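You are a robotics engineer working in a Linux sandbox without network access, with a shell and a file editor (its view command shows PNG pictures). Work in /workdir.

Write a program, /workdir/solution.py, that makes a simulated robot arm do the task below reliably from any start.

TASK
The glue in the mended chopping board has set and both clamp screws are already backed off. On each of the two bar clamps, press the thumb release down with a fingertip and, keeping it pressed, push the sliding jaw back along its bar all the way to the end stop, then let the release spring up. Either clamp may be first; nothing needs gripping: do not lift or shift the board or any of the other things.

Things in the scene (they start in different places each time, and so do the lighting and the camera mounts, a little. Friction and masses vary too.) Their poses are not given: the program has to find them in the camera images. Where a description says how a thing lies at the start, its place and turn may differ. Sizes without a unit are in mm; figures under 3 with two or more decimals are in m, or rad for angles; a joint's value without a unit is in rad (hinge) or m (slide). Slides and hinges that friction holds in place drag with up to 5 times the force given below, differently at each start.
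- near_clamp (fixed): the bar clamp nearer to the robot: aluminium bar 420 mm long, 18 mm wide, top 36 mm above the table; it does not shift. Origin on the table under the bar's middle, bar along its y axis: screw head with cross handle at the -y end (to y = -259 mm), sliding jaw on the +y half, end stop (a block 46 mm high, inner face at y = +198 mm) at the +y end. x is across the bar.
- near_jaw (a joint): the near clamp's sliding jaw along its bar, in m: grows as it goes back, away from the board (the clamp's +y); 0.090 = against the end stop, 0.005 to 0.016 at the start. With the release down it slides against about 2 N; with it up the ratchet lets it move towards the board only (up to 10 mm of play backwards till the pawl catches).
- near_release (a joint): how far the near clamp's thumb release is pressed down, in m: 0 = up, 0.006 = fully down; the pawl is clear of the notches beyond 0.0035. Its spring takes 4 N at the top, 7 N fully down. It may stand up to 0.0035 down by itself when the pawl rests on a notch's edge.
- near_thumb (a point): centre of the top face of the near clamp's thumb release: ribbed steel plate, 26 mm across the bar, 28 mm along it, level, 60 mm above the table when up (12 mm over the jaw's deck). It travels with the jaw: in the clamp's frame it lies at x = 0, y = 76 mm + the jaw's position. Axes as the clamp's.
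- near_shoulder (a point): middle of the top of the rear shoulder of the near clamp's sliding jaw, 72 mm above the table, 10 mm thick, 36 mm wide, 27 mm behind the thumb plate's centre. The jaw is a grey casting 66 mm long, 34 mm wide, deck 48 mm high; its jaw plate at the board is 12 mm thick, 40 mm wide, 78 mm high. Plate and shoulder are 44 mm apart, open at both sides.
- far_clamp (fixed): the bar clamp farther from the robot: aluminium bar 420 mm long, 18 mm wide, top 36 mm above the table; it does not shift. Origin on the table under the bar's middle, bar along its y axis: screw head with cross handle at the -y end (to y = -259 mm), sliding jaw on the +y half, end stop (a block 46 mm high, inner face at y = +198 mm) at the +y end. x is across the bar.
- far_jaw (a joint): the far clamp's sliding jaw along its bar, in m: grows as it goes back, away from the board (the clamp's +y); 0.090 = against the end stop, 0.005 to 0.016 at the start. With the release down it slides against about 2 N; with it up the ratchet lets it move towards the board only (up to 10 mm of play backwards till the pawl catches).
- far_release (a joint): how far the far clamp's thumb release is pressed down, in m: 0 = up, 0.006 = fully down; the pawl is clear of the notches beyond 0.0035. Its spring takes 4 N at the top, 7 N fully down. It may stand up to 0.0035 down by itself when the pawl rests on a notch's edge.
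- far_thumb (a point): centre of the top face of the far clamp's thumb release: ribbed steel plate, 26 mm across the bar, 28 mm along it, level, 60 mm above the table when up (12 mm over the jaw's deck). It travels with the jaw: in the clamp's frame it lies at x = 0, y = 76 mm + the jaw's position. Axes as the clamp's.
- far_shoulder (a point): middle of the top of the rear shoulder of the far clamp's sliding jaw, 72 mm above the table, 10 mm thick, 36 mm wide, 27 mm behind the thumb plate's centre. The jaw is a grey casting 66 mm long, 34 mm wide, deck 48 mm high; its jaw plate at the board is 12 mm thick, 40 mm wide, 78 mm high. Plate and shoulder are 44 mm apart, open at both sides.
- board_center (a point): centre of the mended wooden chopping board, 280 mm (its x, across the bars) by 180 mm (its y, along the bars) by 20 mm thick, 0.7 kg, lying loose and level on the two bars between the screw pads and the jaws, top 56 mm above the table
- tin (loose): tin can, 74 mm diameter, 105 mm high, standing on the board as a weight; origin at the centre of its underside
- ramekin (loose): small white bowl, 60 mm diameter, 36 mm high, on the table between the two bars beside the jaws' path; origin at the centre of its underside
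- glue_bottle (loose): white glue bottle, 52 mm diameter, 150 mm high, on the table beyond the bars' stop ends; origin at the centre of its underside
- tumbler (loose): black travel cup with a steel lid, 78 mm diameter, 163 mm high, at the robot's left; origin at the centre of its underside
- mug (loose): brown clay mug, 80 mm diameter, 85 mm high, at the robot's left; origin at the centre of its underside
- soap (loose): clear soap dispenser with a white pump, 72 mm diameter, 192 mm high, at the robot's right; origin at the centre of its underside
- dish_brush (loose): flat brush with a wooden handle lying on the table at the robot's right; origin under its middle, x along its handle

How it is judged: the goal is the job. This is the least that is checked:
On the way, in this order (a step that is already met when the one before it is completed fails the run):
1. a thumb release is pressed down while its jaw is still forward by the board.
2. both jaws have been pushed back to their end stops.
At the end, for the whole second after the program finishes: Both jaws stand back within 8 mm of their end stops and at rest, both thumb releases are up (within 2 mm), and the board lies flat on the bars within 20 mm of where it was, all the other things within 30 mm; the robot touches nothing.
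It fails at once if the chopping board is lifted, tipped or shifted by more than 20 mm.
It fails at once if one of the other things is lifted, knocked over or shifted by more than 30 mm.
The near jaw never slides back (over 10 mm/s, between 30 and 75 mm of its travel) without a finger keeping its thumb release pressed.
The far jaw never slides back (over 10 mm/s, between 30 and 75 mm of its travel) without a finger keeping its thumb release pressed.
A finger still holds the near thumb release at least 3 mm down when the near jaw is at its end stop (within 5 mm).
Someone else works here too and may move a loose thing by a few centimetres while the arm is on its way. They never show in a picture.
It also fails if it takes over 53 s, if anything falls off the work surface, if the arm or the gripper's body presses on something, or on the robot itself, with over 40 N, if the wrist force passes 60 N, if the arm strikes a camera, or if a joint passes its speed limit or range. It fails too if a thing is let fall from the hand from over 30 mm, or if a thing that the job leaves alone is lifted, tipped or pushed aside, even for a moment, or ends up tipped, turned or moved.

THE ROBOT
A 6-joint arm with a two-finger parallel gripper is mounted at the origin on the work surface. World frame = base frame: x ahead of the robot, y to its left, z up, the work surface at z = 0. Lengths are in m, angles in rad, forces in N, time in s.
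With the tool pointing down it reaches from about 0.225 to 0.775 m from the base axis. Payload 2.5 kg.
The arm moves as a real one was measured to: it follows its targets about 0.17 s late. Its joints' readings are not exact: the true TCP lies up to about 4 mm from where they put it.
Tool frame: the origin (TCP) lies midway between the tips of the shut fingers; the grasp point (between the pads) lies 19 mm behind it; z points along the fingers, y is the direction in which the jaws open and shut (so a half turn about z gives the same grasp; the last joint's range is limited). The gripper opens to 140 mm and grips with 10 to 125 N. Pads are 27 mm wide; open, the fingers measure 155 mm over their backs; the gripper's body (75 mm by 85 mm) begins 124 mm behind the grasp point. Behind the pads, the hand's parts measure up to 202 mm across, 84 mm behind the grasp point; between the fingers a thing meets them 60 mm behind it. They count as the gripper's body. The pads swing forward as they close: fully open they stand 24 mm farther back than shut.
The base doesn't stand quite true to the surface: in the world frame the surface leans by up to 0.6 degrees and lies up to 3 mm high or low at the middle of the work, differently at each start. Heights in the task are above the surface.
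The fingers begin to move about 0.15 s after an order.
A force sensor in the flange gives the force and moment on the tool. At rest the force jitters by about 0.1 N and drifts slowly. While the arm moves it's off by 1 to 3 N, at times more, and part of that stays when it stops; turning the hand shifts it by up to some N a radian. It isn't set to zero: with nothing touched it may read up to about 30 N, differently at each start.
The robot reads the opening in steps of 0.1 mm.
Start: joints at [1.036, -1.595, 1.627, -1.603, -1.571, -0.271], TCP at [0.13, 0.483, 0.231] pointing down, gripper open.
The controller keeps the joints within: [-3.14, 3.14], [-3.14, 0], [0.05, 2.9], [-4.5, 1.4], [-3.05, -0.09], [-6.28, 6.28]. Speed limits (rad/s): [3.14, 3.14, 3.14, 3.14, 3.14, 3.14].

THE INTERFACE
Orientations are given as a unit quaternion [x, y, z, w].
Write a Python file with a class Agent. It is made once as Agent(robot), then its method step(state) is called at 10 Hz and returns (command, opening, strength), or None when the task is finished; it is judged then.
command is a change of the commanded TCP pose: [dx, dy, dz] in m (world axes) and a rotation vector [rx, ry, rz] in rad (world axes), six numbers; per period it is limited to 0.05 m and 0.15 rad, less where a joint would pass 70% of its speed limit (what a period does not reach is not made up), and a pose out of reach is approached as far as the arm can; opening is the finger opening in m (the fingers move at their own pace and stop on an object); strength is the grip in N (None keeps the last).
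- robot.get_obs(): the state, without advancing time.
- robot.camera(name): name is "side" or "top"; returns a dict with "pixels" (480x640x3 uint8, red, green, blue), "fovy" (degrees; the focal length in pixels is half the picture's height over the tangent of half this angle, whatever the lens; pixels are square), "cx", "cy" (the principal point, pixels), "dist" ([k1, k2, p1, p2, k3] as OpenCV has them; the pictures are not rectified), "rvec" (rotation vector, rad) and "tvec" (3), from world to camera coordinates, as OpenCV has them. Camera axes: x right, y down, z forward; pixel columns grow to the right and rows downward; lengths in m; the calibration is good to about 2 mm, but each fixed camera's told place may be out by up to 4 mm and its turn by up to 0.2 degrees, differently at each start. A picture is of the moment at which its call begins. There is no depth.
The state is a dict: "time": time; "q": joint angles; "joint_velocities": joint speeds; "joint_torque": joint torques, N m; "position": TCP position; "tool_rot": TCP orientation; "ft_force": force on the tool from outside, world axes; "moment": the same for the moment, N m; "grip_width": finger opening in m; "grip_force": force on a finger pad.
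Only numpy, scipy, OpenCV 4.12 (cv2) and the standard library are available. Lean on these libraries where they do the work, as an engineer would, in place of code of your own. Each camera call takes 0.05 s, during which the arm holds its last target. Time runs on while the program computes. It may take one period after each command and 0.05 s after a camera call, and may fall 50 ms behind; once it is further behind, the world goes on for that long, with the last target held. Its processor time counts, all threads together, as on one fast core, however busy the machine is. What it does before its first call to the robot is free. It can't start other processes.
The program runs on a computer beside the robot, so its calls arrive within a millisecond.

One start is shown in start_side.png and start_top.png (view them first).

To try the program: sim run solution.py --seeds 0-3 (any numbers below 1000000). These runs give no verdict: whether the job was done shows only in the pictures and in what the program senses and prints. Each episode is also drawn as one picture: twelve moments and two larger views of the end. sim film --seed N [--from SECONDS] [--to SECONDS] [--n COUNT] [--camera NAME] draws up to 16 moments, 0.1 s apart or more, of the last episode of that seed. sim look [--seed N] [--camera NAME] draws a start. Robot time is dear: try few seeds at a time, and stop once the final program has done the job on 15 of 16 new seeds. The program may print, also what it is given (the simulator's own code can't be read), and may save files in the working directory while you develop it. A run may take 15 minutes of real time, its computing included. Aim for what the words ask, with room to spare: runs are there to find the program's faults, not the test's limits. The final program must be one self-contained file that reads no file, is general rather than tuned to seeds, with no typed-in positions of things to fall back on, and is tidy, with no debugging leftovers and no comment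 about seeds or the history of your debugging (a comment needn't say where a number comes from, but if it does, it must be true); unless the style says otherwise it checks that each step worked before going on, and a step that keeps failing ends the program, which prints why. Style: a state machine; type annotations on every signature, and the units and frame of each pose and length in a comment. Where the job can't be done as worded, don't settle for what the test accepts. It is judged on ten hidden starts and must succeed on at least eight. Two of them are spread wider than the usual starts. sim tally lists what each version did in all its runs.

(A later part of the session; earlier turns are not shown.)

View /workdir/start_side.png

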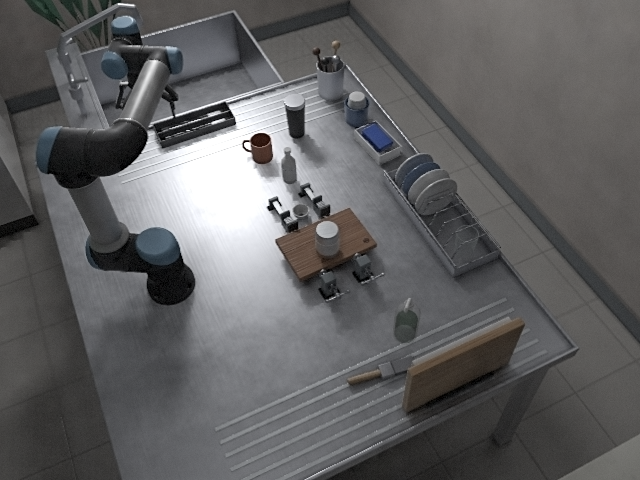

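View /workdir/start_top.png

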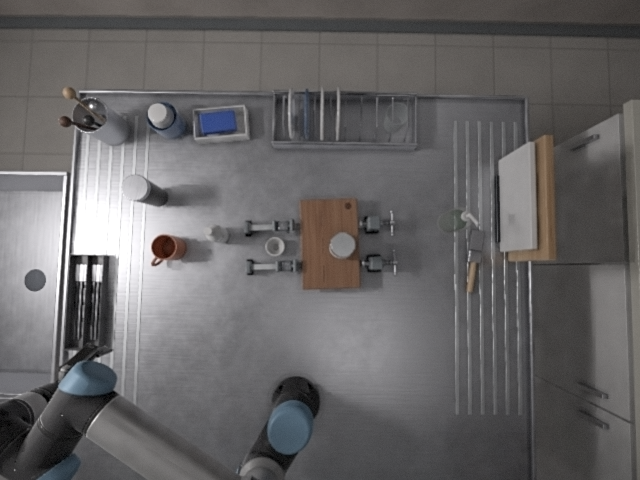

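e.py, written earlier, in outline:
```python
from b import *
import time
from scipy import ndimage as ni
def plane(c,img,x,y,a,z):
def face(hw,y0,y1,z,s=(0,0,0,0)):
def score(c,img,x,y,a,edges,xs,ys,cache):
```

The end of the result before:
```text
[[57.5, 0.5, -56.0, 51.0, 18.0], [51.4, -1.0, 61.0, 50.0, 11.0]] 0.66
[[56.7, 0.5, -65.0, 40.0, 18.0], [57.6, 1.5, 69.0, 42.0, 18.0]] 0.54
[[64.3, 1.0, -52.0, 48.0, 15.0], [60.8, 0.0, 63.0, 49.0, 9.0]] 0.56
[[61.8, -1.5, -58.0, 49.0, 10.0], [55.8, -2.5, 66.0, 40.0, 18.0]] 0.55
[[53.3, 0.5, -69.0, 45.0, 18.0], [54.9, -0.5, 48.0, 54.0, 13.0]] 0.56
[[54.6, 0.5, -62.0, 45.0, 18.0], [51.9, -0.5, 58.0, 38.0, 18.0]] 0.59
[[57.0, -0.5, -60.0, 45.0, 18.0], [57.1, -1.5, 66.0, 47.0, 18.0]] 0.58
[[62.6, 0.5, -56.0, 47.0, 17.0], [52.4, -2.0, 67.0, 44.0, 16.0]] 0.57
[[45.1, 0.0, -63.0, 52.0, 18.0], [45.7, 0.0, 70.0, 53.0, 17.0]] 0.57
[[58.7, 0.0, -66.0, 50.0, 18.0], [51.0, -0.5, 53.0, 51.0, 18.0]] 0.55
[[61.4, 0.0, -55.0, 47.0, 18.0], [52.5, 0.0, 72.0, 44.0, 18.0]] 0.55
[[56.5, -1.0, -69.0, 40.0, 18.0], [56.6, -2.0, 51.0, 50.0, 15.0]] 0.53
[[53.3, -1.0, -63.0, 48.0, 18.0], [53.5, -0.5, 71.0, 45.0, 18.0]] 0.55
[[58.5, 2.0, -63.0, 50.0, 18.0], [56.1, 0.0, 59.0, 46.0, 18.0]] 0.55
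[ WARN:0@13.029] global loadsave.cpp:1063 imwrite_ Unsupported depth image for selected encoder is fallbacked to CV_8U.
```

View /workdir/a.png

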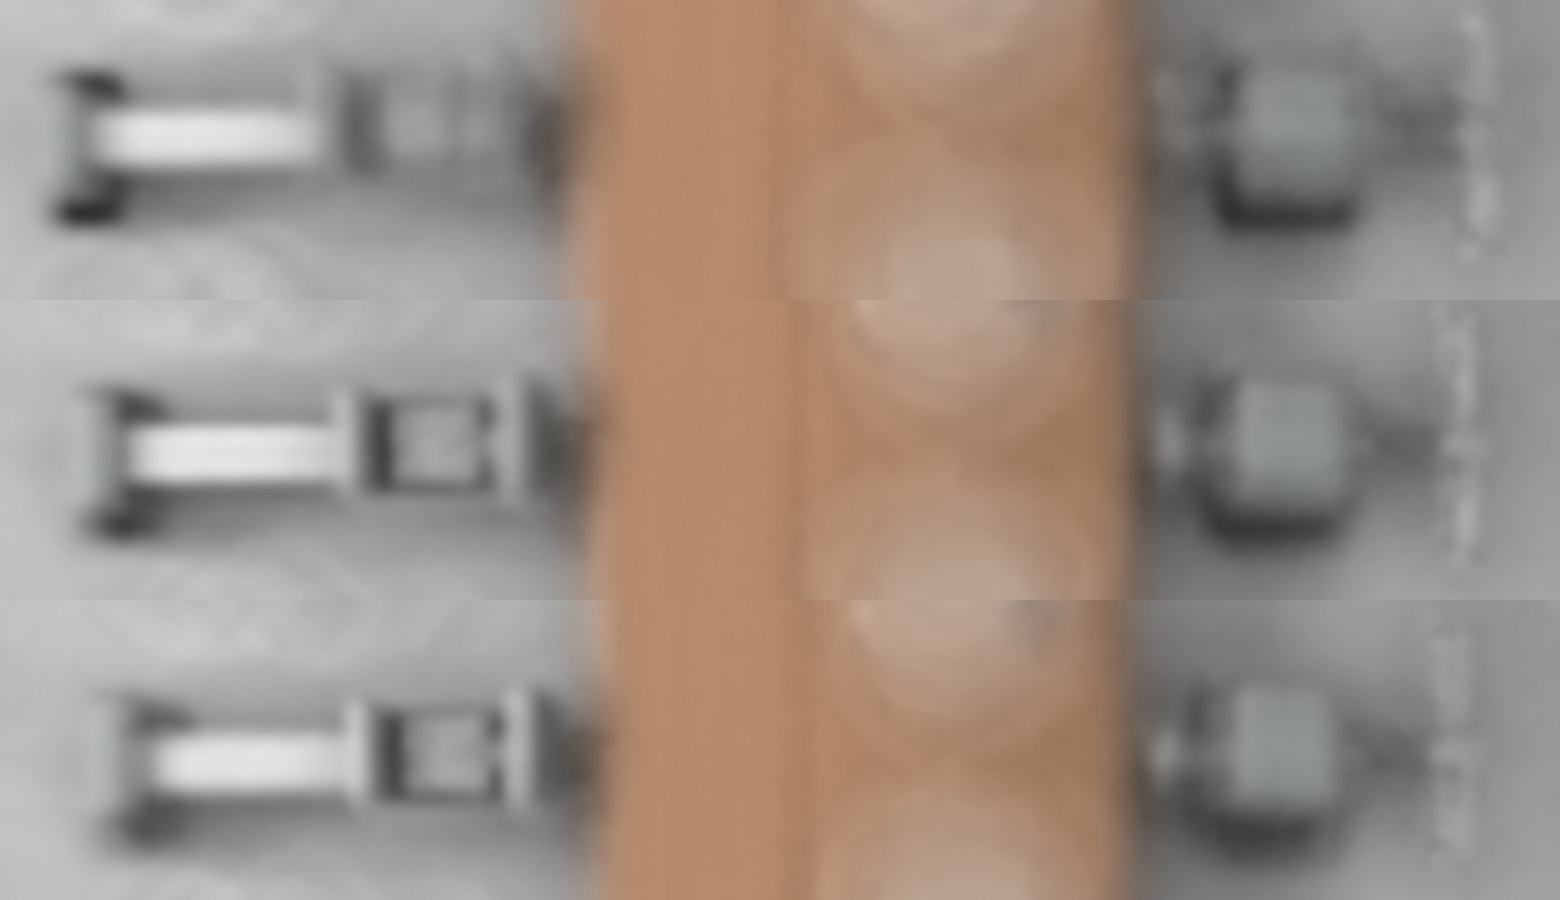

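```bash
cd /workdir; cat > e2.py <<'E'
from e import *
FIX=[(0,-9,132,190,36,1),(0,9,132,190,36,-1)]+face(17,198,212,46)+[(1,196,-8,8,36,-1)]+\
 [(0,-27,190,210,6,-1),(0,27,190,210,6,1),(0,-27,-212,-172,6,-1),(0,27,-212,-172,6,1),(0,-17,-206,-178,64,0),(0,17,-206,-178,64,0)]
def fit(d,joint=True):
    c=d['top'][0];_,x,y,a,_,_=board(c)
    im=np.mean([k['pixels'] for k in d['top']],(0,3)).astype('f4')
    img=np.log(cv2.undistort(im,K(c),c['dist'])+10)
    res=[]
    for da in np.radians(np.arange(-4,4.1,.5)):
        ca={}
        F=score(c,img,x,y,a+da,FIX,(-100,100),(28,62),ca);J=score(c,img,x,y,a+da,JAW,(-100,100),(28,92),ca)
        T=np.stack([F+J[:,j:j+35] for j in range(0,28)],-1)
        A,B=T[:75],T[125:]
        s=A.max((0,2))+B.max((0,2));iy=s.argmax()
        i=np.unravel_index(A[:,iy].argmax(),(75,28));k=np.unravel_index(B[:,iy].argmax(),(76,28))
        res.append((s.max(),np.degrees(da),iy+28,i[0]-100,i[1],k[0]+25,k[1]))
    return (x,y,a),max(res)
if __name__=='__main__':
  acc={z:[] for z in(0.006,.046,.064)};ims=[]
  for f in sorted(glob.glob('data/*.pkl')):
    d=pickle.load(open(f,'rb'));t=time.process_time();b,r=fit(d);print(np.round(r,1).tolist(),round(time.process_time()-t,2))
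    s,da,y=r[:3]
    for x,j in (r[3:5],r[5:]):
        a=b[2]+np.radians(da);o=np.array(b[:2])+np.array([[np.cos(a),-np.sin(a)],[np.sin(a),np.cos(a)]])@[x/1e3,y/1e3]
        for z in acc: acc[z].append(view(d['top'][0],*o,a,z,(-.05,.05),(-.28,.24),1/3000))
        v=cv2.convertScaleAbs(view(d['top'][0],*o,a,.072,(-.035,.035),(0.02,.22),1/2000),alpha=1.4)
        for hw,y0,y1 in((18,98,108),(20,42,54)): cv2.rectangle(v,(int(2*(220-y0-j)),70-2*hw),(int(2*(220-y1-j)),70+2*hw),(0,0,255))
        ims.append(v)
  cv2.imwrite('a.png',np.vstack([np.mean(v,0)*1.5 for v in acc.values()]).astype('u1'))
  cv2.imwrite('b.png',np.vstack([np.hstack(ims[i:i+4]) for i in range(0,28,4)]))
E
python3 e2.py
```

View /workdir/a.png

View /workdir/b.png

```text
[163.7, -0.5, 53.0, -59.0, 15.0, 63.0, 8.0] 0.77
[170.5, 1.0, 51.0, -63.0, 7.0, 67.0, 10.0] 0.59
[177.7, 1.0, 50.0, -53.0, 13.0, 65.0, 7.0] 0.6
[168.5, -0.5, 51.0, -54.0, 9.0, 73.0, 5.0] 0.6
[157.9, 0.5, 54.0, -68.0, 9.0, 51.0, 12.0] 0.59
[166.3, 1.0, 48.0, -61.0, 16.0, 64.0, 7.0] 0.59
[171.9, -0.5, 52.0, -60.0, 12.0, 68.0, 12.0] 0.6
[171.1, 0.5, 50.0, -56.0, 14.0, 76.0, 7.0] 0.59
[143.4, -0.5, 55.0, -65.0, 15.0, 70.0, 15.0] 0.6
[178.2, 0.0, 54.0, -66.0, 14.0, 53.0, 15.0] 0.59
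[165.1, 0.5, 52.0, -53.0, 14.0, 75.0, 9.0] 0.6
[170.0, 0.5, 50.0, -65.0, 10.0, 58.0, 13.0] 0.6
[160.4, -0.5, 50.0, -61.0, 17.0, 72.0, 13.0] 0.58
[182.0, 0.0, 50.0, -69.0, 16.0, 59.0, 14.0] 0.57
```

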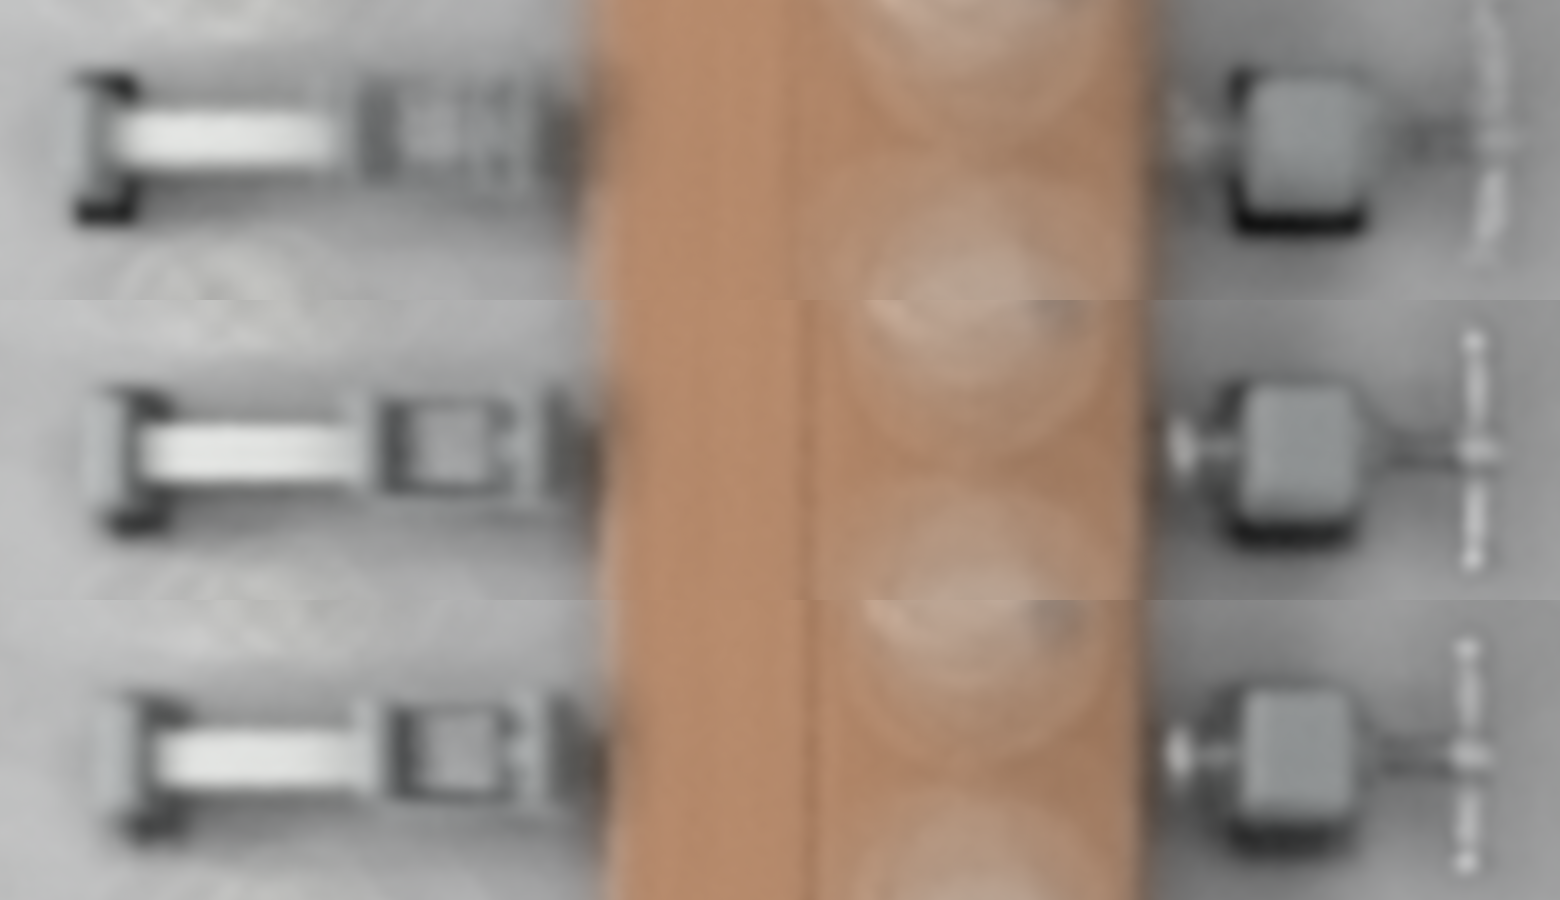

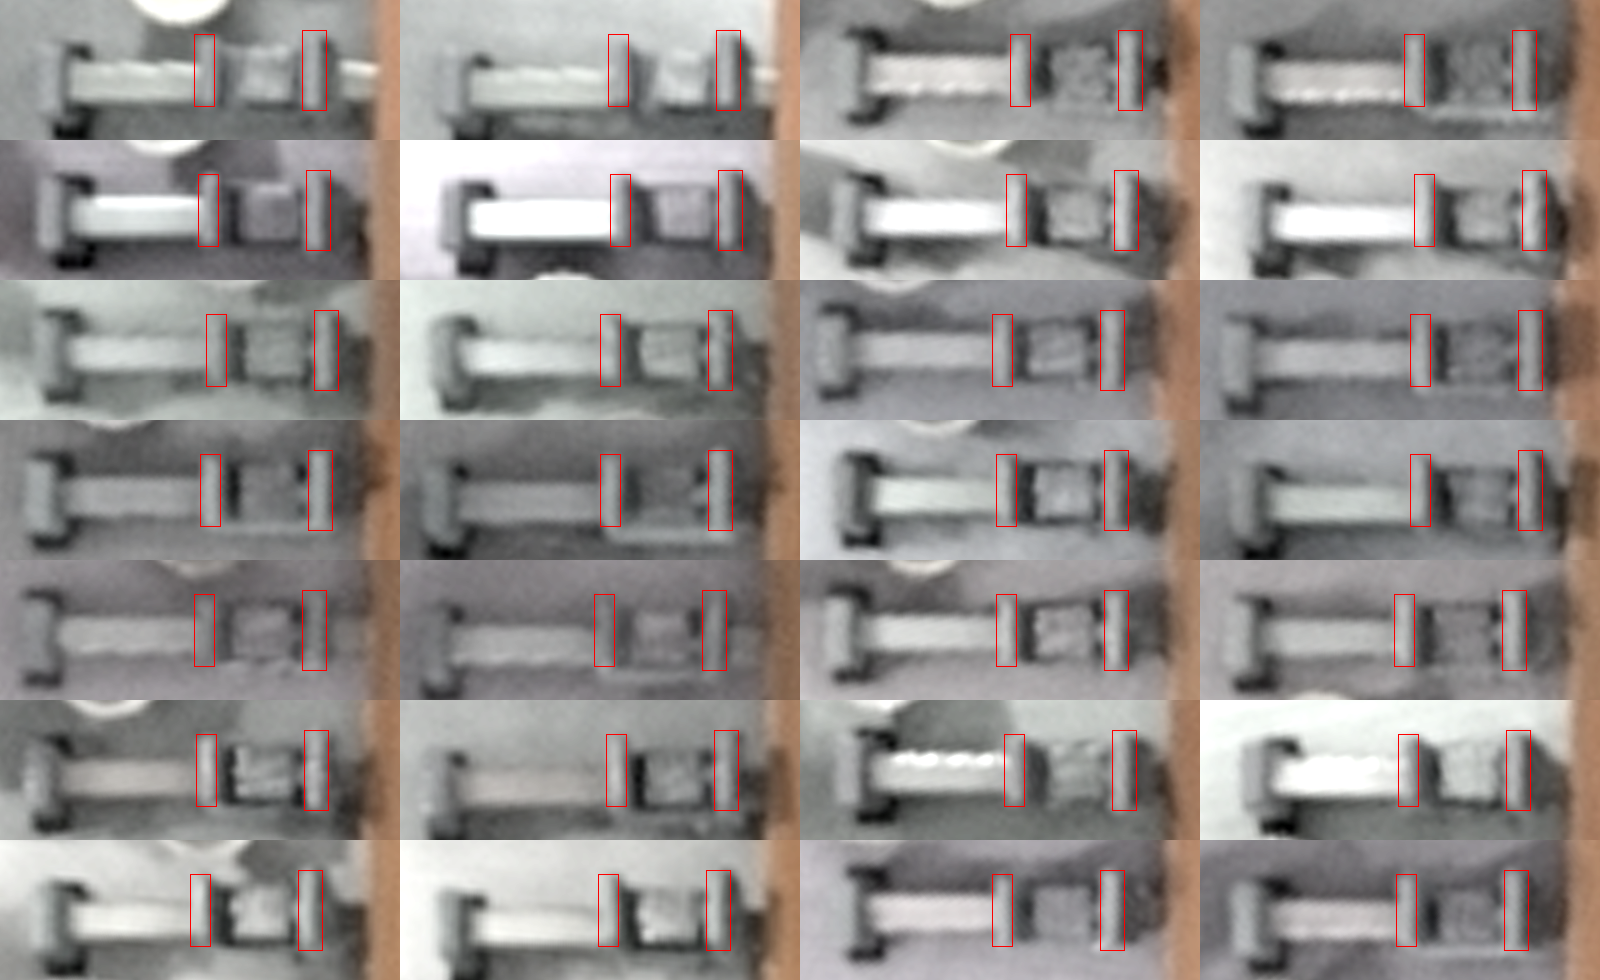

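```bash
cd /workdir; mkdir -p logs; cat > probe.py <<'E'
import sys; sys.path.insert(0,'/workdir')
import numpy as np, pickle
from e2 import fit
from scipy.spatial.transform import Rotation as Ro
class Agent:
    def __init__(s,r): s.r=r; s.g=s.main(); s.log=[]
    def step(s,st):
        s.st=st
        c=next(s.g,None)
        if c is None:
            pickle.dump(s.log,open('/workdir/logs/probe.pkl','wb')); return None
        s.t=s.t+c[:3]
        if hasattr(s,'f0'):
            A=s.A; print('%.1f'%st['time'],s.ph,np.round(A.T@(s.t-s.p)*1e3,1),np.round(A.T@(st['position']-s.p)*1e3,2),np.round(A.T@(st['ft_force']-s.f0),1),round(st['grip_width']*1e3,1))
        return c,0.,35.
    def go(s,p,n,rv=np.zeros(3)):
        d=p-s.t;u=np.linspace(0,1,n+1);w=np.diff(3*u**2-2*u**3)
        for k in w: yield np.r_[d*k,rv*k]
        for k in range(5): yield np.zeros(6)
    def F(s): return s.A.T@(s.st['ft_force']-s.f0)
    def main(s):
        s.t=s.st['position'].copy()
        b,r=fit({'top':[s.r.camera('top') for _ in range(3)]});print(b,r)
        a=b[2]+np.radians(r[1]);A=s.A=Ro.from_rotvec([0,0,a]).as_matrix()
        s.p=np.r_[b[0],b[1],0]+A@np.array([r[3],r[2]+76+r[4],0])/1e3
        Rt=Ro.from_matrix(np.c_[A[:,1],A[:,0],[0,0,-1]])
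        yield from s.go(s.p+[0,0,.23],25,(Rt*Ro.from_quat(s.st['tool_rot']).inv()).as_rotvec())
        yield from s.go(s.p+[0,0,.088],15)
        s.f0=s.st['ft_force'].copy();s.ph='down'
        while s.F()[2]<12 and s.t[2]>.04: yield np.r_[0,0,-(.001 if s.F()[2]<2 else .0004),0,0,0]
        s.ph='hold'
        for k in range(6): yield np.zeros(6)
        s.ph='slide'
        while s.F()[1]>-20:
            y=(A.T@(s.t-s.p))[1]
            if y>.11: break
            yield np.r_[A@[0,.002 if y<.066 else .0004,np.clip((s.F()[2]-14)*1e-5,-2e-4,2e-4)],0,0,0]
        s.ph='hold'
        for k in range(6): yield np.zeros(6)
        s.ph='up'
        for k in range(12): yield np.r_[0,0,.001,0,0,0]
        yield from s.go(s.t+[0,0,.05],8)
E
sim run probe.py --seeds 0
```

```text
seed 0: ran (23.63 s, 0.48 s of it while the program computed)
  peaks (forces smoothed over 0.04 s; joint_speed as a share of its limit): {'wrist_N': 32.29, 'joint_speed': 0.25}
  printed:
    (0.5352421264648437, -0.0780588836669922, np.float64(-0.3937469024296158)) (np.float64(170.51858051096798), np.float64(1.0), np.int64(51), np.int64(-63), np.int64(7), np.int64(67), np.int64(10))
    5.6 down [ 0. -0. 87.] [-0.   -0.   88.01] [0. 0. 0.] 0.0
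    5.7 down [ 0. -0. 86.] [1.000e-02 0.000e+00 8.793e+01] [0.4 0.  0.7] 0.0
    5.8 down [ 0. -0. 85.] [2.000e-02 0.000e+00 8.737e+01] [ 0.1  0.3 -0.4] 0.0
    5.9 down [ 0. -0. 84.] [ 1.000e-02 -0.000e+00  8.651e+01] [ 0.3  0.6 -0.3] 0.0
    6.0 down [ 0. -0. 83.] [-0.    0.   85.55] [ 0.3  0.5 -0.2] 0.0
    6.1 down [ 0. -0. 82.] [ 0.   -0.   84.57] [-0.1  0.2 -0.6] 0.0
    6.2 down [ 0. -0. 81.] [ 1.000e-02 -0.000e+00  8.358e+01] [ 0.2  0.  -0.3] 0.0
    6.3 down [ 0. -0. 80.] [ 0.   -0.   82.57] [ 0.3  0.4 -0.4] 0.0
    6.4 down [ 0. -0. 79.] [ 0.   -0.   81.57] [ 0.1  0.2 -0.1] 0.0
    6.5 down [ 0. -0. 78.] [-0.   -0.   80.57] [ 0.2 -0.1  0.2] 0.0
    6.6 down [ 0. -0. 77.] [-0.   -0.   79.57] [-0.2  0.5  0.2] 0.0
    6.7 down [ 0. -0. 76.] [ 0.   -0.   78.57] [0.3 0.5 0. ] 0.0
    6.8 down [ 0. -0. 75.] [ 0.   -0.   77.57] [-0.7  0.4 -0.2] 0.0
    6.9 down [ 0. -0. 74.] [ 0.   -0.   76.57] [-0.3  0.7  0.3] 0.0
    7.0 down [ 0. -0. 73.] [ 0.   -0.   75.57] [ 0.2 -0.2 -0.4] 0.0
    7.1 down [ 0. -0. 72.] [ 0.   -0.   74.58] [-0.7  0.4 -0. ] 0.0
    7.2 down [ 0. -0. 71.] [-0.   -0.   73.57] [-0.1  1.  -0.2] 0.0
    7.3 down [ 0. -0. 70.] [ 0.   -0.   72.57] [ 0.   0.2 -0.6] 0.0
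    7.4 down [ 0. -0. 69.] [ 0.   -0.   71.57] [ 0.4  0.1 -0.3] 0.0
    7.5 down [ 0. -0. 68.] [-0.   -0.   70.57] [ 0.6  0.6 -0.3] 0.0
    7.6 down [ 0. -0. 67.] [-0.   -0.   69.57] [ 0.5  0.6 -0.2] 0.0
    7.7 down [ 0. -0. 66.] [-0.   -0.   68.57] [ 0.4  1.1 -0.3] 0.0
    7.8 down [ 0. -0. 65.] [-0.   -0.   67.57] [0.3 0.7 0. ] 0.0
    7.9 down [ 0. -0. 64.] [ 0.   -0.   66.57] [ 0.7  1.1 -0.4] 0.0
    8.0 down [ 0. -0. 63.] [ 0.   -0.   65.57] [ 0.3  0.2 -0.2] 0.0
    8.1 down [ 0. -0. 62.] [ 0.   -0.   64.57] [ 0.6  0.5 -0.5] 0.0
    8.2 down [ 0. -0. 61.] [ 0.   -0.   63.58] [0.3 0.4 0.4] 0.0
    8.3 down [ 0. -0. 60.] [ 0.   -0.   62.57] [ 0.5 -0.5  0.5] 0.0
    8.4 down [ 0. -0. 59.] [-0.   -0.   61.57] [-0.2 -0.4  0.4] 0.0
    8.5 down [ 0.  -0.  58.6] [6.000e-02 2.000e-02 6.063e+01] [-1.1  0.   5.5] 0.0
    8.6 down [ 0.  -0.  58.2] [1.200e-01 4.000e-02 5.991e+01] [-1.5 -0.8  5. ] 0.0
    8.7 down [ 0.  -0.  57.8] [1.200e-01 5.000e-02 5.928e+01] [-1.5 -0.3  6. ] 0.0
    8.8 down [ 0.  -0.  57.4] [1.300e-01 5.000e-02 5.881e+01] [-2.1 -0.6  6. ] 0.0
    8.9 down [ 0. -0. 57.] [ 0.13  0.06 58.4 ] [-2.5 -0.7  6.2] 0.0
    9.0 down [ 0.  -0.  56.6] [ 0.14  0.06 58.  ] [-2.1 -0.9  6.8] 0.0
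    9.1 down [ 0.  -0.  56.2] [ 0.15  0.08 57.62] [-2.8 -0.7  8.3] 0.0
    9.2 hold [ 0.  -0.  56.2] [ 0.24  0.15 57.43] [-4.4 -1.  12.4] 0.0
    9.3 hold [ 0.  -0.  56.2] [ 0.31  0.21 57.28] [-5.5 -0.9 16.1] 0.0
    9.4 hold [ 0.  -0.  56.2] [ 0.34  0.23 57.24] [-5.7 -1.4 17.3] 0.0
    9.5 hold [ 0.  -0.  56.2] [ 0.35  0.24 57.22] [-5.8 -1.4 17.2] 0.0
    9.6 hold [ 0.  -0.  56.2] [ 0.35  0.24 57.22] [-6.2 -1.1 17.5] 0.0
    9.7 hold [ 0.  -0.  56.2] [ 0.36  0.24 57.22] [-6.4 -1.2 17.5] 0.0
    9.8 slide [-0.   2.  56.2] [ 0.35  0.24 57.22] [-6.2 -1.6 17.9] 0.0
    9.9 slide [-0.   4.  56.3] [ 0.32  0.38 57.2 ] [-6.6 -2.8 17.4] 0.0
    10.0 slide [-0.   6.  56.3] [ 0.34  0.89 57.13] [-6.7 -6.7 17.2] 0.0
    10.1 slide [-0.   8.  56.3] [ 0.35  2.51 57.16] [-5.9 -6.2 17.2] 0.0
    10.2 slide [-0.  10.  56.4] [ 0.34  4.41 57.18] [-6.5 -6.8 17. ] 0.0
    10.3 slide [-0.  12.  56.4] [ 0.34  6.38 57.2 ] [-5.9 -6.7 16.6] 0.0
    10.4 slide [-0.  14.  56.4] [ 0.33  8.37 57.22] [-5.9 -6.8 16.4] 0.0
    10.5 slide [-0.  16.  56.4] [ 0.32 10.37 57.24] [-6.3 -6.6 16.3] 0.0
    10.6 slide [-0.  18.  56.5] [ 0.31 12.37 57.25] [-5.7 -7.1 16.8] 0.0
    10.7 slide [-0.  20.  56.5] [ 0.31 14.37 57.27] [-6.1 -7.  16.2] 0.0
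    10.8 slide [-0.  22.  56.5] [ 0.3  16.38 57.3 ] [-6.4 -7.  16.5] 0.0
    10.9 slide [-0.  24.  56.5] [ 0.3  18.38 57.32] [-6.  -6.9 15.5] 0.0
    11.0 slide [-0.  26.  56.5] [ 0.29 20.38 57.33] [-6.  -7.  15.7] 0.0
    11.1 slide [-0.  28.  56.6] [ 0.29 22.38 57.35] [-6.1 -7.6 15.4] 0.0
    11.2 slide [-0.  30.  56.6] [ 0.28 24.39 57.36] [-6.5 -6.6 15.3] 0.0
    11.3 slide [-0.  32.  56.6] [ 0.28 26.39 57.38] [-6.9 -7.3 15.3] 0.0
    11.4 slide [-0.  34.  56.6] [ 0.27 28.4  57.4 ] [-6.3 -6.5 15.2] 0.0
    11.5 slide [-0.  36.  56.6] [ 0.28 30.39 57.41] [-6.5 -6.9 16.2] 0.0
    11.6 slide [-0.  38.  56.6] [ 0.27 32.4  57.42] [-6.6 -7.1 16.6] 0.0
    11.7 slide [-0.  40.  56.7] [ 0.27 34.4  57.44] [-5.3 -6.7 15.8] 0.0
    11.8 slide [-0.  42.  56.7] [ 0.25 36.41 57.46] [-6.  -6.9 15.2] 0.0
    11.9 slide [-0.  44.  56.7] [ 0.25 38.41 57.47] [-5.1 -6.5 15.6] 0.0
    12.0 slide [-0.  46.  56.7] [ 0.25 40.41 57.49] [-5.7 -7.3 15. ] 0.0
    12.1 slide [-0.  48.  56.7] [ 0.24 42.42 57.51] [-6.1 -6.9 15.2] 0.0
    12.2 slide [-0.  50.  56.7] [ 0.24 44.42 57.53] [-6.3 -6.4 15.7] 0.0
    12.3 slide [-0.  52.  56.8] [ 0.24 46.42 57.54] [-6.6 -6.  16.3] 0.0
    12.4 slide [-0.  54.  56.8] [ 0.23 48.43 57.55] [-6.9 -6.5 15.6] 0.0
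    12.5 slide [-0.  56.  56.8] [ 0.23 50.43 57.57] [-6.3 -5.8 15.8] 0.0
    12.6 slide [-0.  58.  56.8] [ 0.22 52.43 57.58] [-6.6 -6.5 16. ] 0.0
    12.7 slide [-0.  60.  56.8] [ 0.22 54.43 57.6 ] [-6.6 -6.8 15.5] 0.0
    12.8 slide [-0.  62.  56.8] [ 0.21 56.43 57.62] [-6.  -6.5 15.8] 0.0
    12.9 slide [-0.  64.  56.9] [ 0.21 58.44 57.64] [-6.3 -6.9 15.5] 0.0
    13.0 slide [-0.  66.  56.9] [ 0.21 60.44 57.65] [-5.8 -6.9 15.6] 0.0
    13.1 slide [-0.  68.  56.9] [ 0.2  62.44 57.67] [-6.3 -6.8 16. ] 0.0
    13.2 slide [-0.  68.4 56.9] [ 0.2  64.45 57.68] [-6.1 -6.8 15.2] 0.0
    13.3 slide [-0.  68.8 56.9] [ 0.19 66.32 57.7 ] [-6.9 -7.2 15.2] 0.0
    13.4 slide [-0.  69.2 56.9] [ 0.19 67.44 57.71] [-7.4 -6.8 15.5] 0.0
    13.5 slide [-0.  69.6 56.9] [ 0.19 68.08 57.73] [-7.  -6.5 15. ] 0.0
    13.6 slide [-0. 70. 57.] [ 0.18 68.55 57.73] [-6.6 -7.  15.1] 0.0
    13.7 slide [-0.  70.4 57. ] [ 0.18 68.97 57.73] [-6.2 -6.7 15.1] 0.0
    13.8 slide [-0.  70.8 57. ] [ 0.18 69.37 57.74] [-6.6 -7.1 14.7] 0.0
    13.9 slide [-0.  71.2 57. ] [ 0.18 69.78 57.75] [-6.6 -6.5 15.2] 0.0
    14.0 slide [-0.  71.6 57. ] [ 0.18 70.17 57.76] [-6.8 -6.4 15. ] 0.0
    14.1 slide [-0. 72. 57.] [ 0.18 70.57 57.76] [-6.5 -6.5 14.6] 0.0
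    14.2 slide [-0.  72.4 57. ] [ 0.17 70.97 57.76] [-6.6 -6.8 15. ] 0.0
    14.3 slide [-0.  72.8 57. ] [ 0.18 71.37 57.78] [-6.5 -6.7 14.6] 0.0
    14.4 slide [-0.  73.2 57. ] [ 0.18 71.77 57.78] [-6.  -7.3 14. ] 0.0
    14.5 slide [-0.  73.6 57. ] [ 0.17 72.17 57.78] [-5.9 -6.7 15. ] 0.0
    14.6 slide [-0. 74. 57.] [ 0.17 72.57 57.79] [-6.1 -7.4 14.3] 0.0
    14.7 slide [-0.  74.4 57. ] [ 0.17 72.97 57.79] [-6.1 -6.8 14.3] 0.0
    14.8 slide [-0.  74.8 57. ] [ 0.17 73.37 57.79] [-6.4 -7.1 14.1] 0.0
    14.9 slide [-0.  75.2 57. ] [ 0.17 73.77 57.8 ] [-5.9 -6.9 14.1] 0.0
    15.0 slide [-0.  75.6 57. ] [ 0.17 74.17 57.8 ] [-5.9 -7.  14.3] 0.0
    15.1 slide [-0. 76. 57.] [ 0.16 74.57 57.8 ] [-6.4 -6.9 14.6] 0.0
    15.2 slide [-0.  76.4 57. ] [ 0.16 74.97 57.8 ] [-5.7 -7.5 14.5] 0.0
    15.3 slide [-0.  76.8 57. ] [ 0.16 75.37 57.81] [-6.1 -6.9 14.4] 0.0
    15.4 slide [-0.  77.2 57.1] [ 0.17 75.78 57.81] [-6.2 -7.1 14.2] 0.0
    15.5 slide [-0.  77.6 57.1] [ 0.16 76.17 57.82] [-6.2 -7.4 14.1] 0.0
    15.6 slide [-0.  78.  57.1] [ 0.16 76.57 57.82] [-5.6 -6.9 14.1] 0.0
    15.7 slide [-0.  78.4 57.1] [ 0.16 76.97 57.82] [-5.5 -6.6 14.3] 0.0
    15.8 slide [-0.  78.8 57.1] [ 0.16 77.38 57.82] [-6.  -6.5 14.3] 0.0
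    15.9 slide [-0.  79.2 57.1] [ 0.17 77.77 57.83] [-5.9 -6.2 14.3] 0.0
    16.0 slide [-0.  79.6 57.1] [ 0.16 78.18 57.83] [-5.9 -6.6 14.4] 0.0
    16.1 slide [-0.  80.  57.1] [ 0.16 78.58 57.83] [-6.4 -6.6 14.3] 0.0
    16.2 slide [-0.  80.4 57.1] [ 0.16 78.98 57.84] [-6.1 -6.3 14.2] 0.0
    16.3 slide [-0.  80.8 57.1] [ 0.15 79.38 57.84] [-6.5 -6.7 14.6] 0.0
    16.4 slide [-0.  81.2 57.1] [ 0.15 79.78 57.84] [-6.4 -7.3 14.6] 0.0
    16.5 slide [-0.  81.6 57.1] [ 0.15 80.18 57.85] [-6.4 -6.7 14.4] 0.0
    16.6 slide [-0.  82.  57.1] [ 0.16 80.58 57.86] [-6.2 -6.6 14.2] 0.0
    16.7 slide [-0.  82.4 57.1] [ 0.15 80.98 57.85] [-6.4 -6.1 14.3] 0.0
    16.8 slide [-0.  82.8 57.1] [ 0.16 81.38 57.86] [-6.3 -6.3 13.8] 0.0
    16.9 slide [-0.  83.2 57.1] [ 0.15 81.78 57.87] [-5.6 -6.6 14.1] 0.0
    17.0 slide [-0.  83.6 57.1] [ 0.16 81.96 57.82] [-6.  -9.1 14.5] 0.0
    17.1 slide [-0.  84.  57.1] [ 0.17 82.08 57.78] [ -6.3 -11.   15. ] 0.0
    17.2 slide [-0.  84.4 57.1] [ 0.19 82.24 57.75] [ -6.1 -12.7  15.4] 0.0
    17.3 slide [-0.  84.8 57.1] [ 0.29 82.61 57.78] [ -5.2 -12.4  14. ] 0.0
    17.4 slide [-0.  85.2 57.1] [ 0.38 82.99 57.79] [ -4.3 -12.7  13.3] 0.0
    17.5 slide [-0.  85.6 57.1] [ 0.46 83.38 57.8 ] [ -3.7 -12.8  12.3] 0.0
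    17.6 slide [-0.  86.  57.1] [ 0.52 83.77 57.81] [ -3.5 -12.5  12. ] 0.0
    17.7 slide [-0.  86.4 57.1] [ 0.58 84.16 57.81] [ -3.3 -12.4  11.9] 0.0
    17.8 slide [-0.  86.8 57. ] [ 0.62 84.55 57.8 ] [ -3.3 -12.3  12.1] 0.0
    17.9 slide [-0.  87.2 57. ] [ 0.67 84.93 57.8 ] [ -2.5 -12.1  12.6] 0.0
    18.0 slide [-0.  87.6 57. ] [ 0.72 85.32 57.79] [ -1.9 -12.3  12.8] 0.0
    18.1 slide [-0. 88. 57.] [ 0.75 85.71 57.79] [ -1.9 -12.1  12.9] 0.0
    18.2 slide [-0.  88.4 57. ] [ 0.78 86.1  57.79] [ -1.6 -12.9  12.5] 0.0
    18.3 slide [-0.  88.8 57. ] [ 0.82 86.5  57.79] [ -0.9 -12.8  12.3] 0.0
    18.4 slide [-0.  89.2 57. ] [ 0.84 86.89 57.78] [ -1.3 -12.8  12.7] 0.0
    18.5 slide [-0.  89.6 56.9] [ 0.86 87.28 57.78] [ -0.8 -12.7  13.1] -0.0
    18.6 slide [-0.  90.  56.9] [ 0.88 87.67 57.77] [ -0.7 -12.7  12.2] -0.0
    18.7 slide [-0.  90.4 56.9] [ 0.9  88.07 57.77] [ -1.  -12.2  12.8] -0.0
    18.8 slide [-0.  90.8 56.9] [ 0.92 88.46 57.76] [ -1.2 -12.4  12.8] -0.0
    18.9 slide [-0.  91.2 56.9] [ 0.94 88.75 57.75] [ -0.7 -14.5  13.1] -0.0
    19.0 slide [-0.  91.6 56.9] [ 0.95 88.85 57.73] [ -1.4 -17.4  14.5] -0.0
    19.1 slide [-0.  92.  56.9] [ 0.96 88.94 57.73] [ -1.8 -19.7  16.1] -0.0
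    19.2 hold [-0.  92.  56.9] [ 0.97 89.02 57.72] [ -3.1 -22.   17.7] -0.0
    19.3 hold [-0.  92.  56.9] [ 0.98 89.09 57.73] [ -4.  -24.7  17.7] -0.0
    19.4 hold [-0.  92.  56.9] [ 0.98 89.12 57.73] [ -4.  -25.3  18.8] -0.0
    19.5 hold [-0.  92.  56.9] [ 0.99 89.12 57.73] [ -4.  -25.7  18.4] -0.0
    19.6 hold [-0.  92.  56.9] [ 0.98 89.12 57.73] [ -3.8 -25.4  18.6] -0.0
    19.7 hold [-0.  92.  56.9] [ 0.99 89.13 57.73] [ -3.8 -25.7  18.9] -0.0
    19.8 up [-0.  92.  57.9] [ 0.99 89.13 57.74] [ -3.9 -25.5  18.7] -0.0
    19.9 up [-0.  92.  58.9] [ 0.97 89.12 57.79] [ -3.3 -25.   15.9] -0.0
    20.0 up [-0.  92.  59.9] [ 0.85 89.08 57.95] [  0.4 -23.    7.1] -0.0
    20.1 up [-0.  92.  60.9] [ 0.74 89.05 58.2 ] [  3.9 -20.5  -2.2] -0.0
    20.2 up [-0.  92.  61.9] [ 0.59 89.05 58.68] [  5.6 -19.5  -7.6] 0.0
    20.3 up [-0.  92.  62.9] [ 0.49 89.06 59.45] [  5.8 -18.8  -9. ] 0.0
    20.4 up [-0.  92.  63.9] [ 0.41 89.07 60.32] [  6.4 -18.7 -10.5] 0.0
    20.5 up [-0.  92.  64.9] [ 0.33 89.07 61.23] [  6.5 -18.  -11.4] 0.0
    20.6 up [-0.  92.  65.9] [ 0.26 89.08 62.15] [  6.2 -18.  -12.5] 0.0
    20.7 up [-0.  92.  66.9] [ 0.18 89.08 63.08] [  5.2 -17.1 -12.6] 0.0
    20.8 up [-0.  92.  67.9] [ 0.1  89.09 64.02] [  4.9 -17.7 -12.1] 0.0
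    20.9 up [-0.  92.  68.9] [ 0.   89.1  64.94] [  4.8 -17.1 -16.5] 0.0
    21.0 up [-0.  92.  71.1] [-0.21 89.1  65.7 ] [  4.  -16.5 -16.4] 0.0
    21.1 up [-0.  92.  76.7] [-0.4  89.1  66.67] [  3.  -16.4 -16.7] 0.0
    21.2 up [-0.  92.  84.7] [-0.63 89.12 68.48] [  2.3 -16.1 -16.3] 0.0
    21.3 up [-0.  92.  93.9] [-0.84 89.16 72.5 ] [  0.8 -15.3 -16.1] 0.0
    21.4 up [ -0.   92.  103.1] [-0.42 90.83 79.79] [-0.   2.  -0.7] 0.0
    21.5 up [ -0.   92.  111.1] [7.000e-02 9.195e+01 8.901e+01] [-0.9  0.4 -0.9] 0.0
    21.6 up [ -0.   92.  116.8] [8.000e-02 9.203e+01 9.786e+01] [ 0.3  0.2 -1.8] 0.0
    21.7 up [ -0.   92.  118.9] [  0.12  92.05 106.14] [ 0.2  1.  -0.9] 0.0
    21.8 up [ -0.   92.  118.9] [  0.14  92.06 112.74] [0.4 0.9 0. ] 0.0
    21.9 up [ -0.   92.  118.9] [  0.12  92.06 116.67] [0.1 0.2 0.6] 0.0
    22.0 up [ -0.   92.  118.9] [7.0000e-02 9.2030e+01 1.1824e+02] [-0.2  0.5 -0.3] 0.0
    22.1 up [ -0.   92.  118.9] [2.0000e-02 9.2010e+01 1.1871e+02] [-0.2  0.2 -0.8] 0.0
    22.2 up [ -0.   92.  118.9] [1.0000e-02 9.2010e+01 1.1886e+02] [-0.6  0.3 -0.7] 0.0
seed 0 drawn, picture: /workdir/pics/film_15_0.png
1 run
```

View /workdir/pics/film_15_0.png

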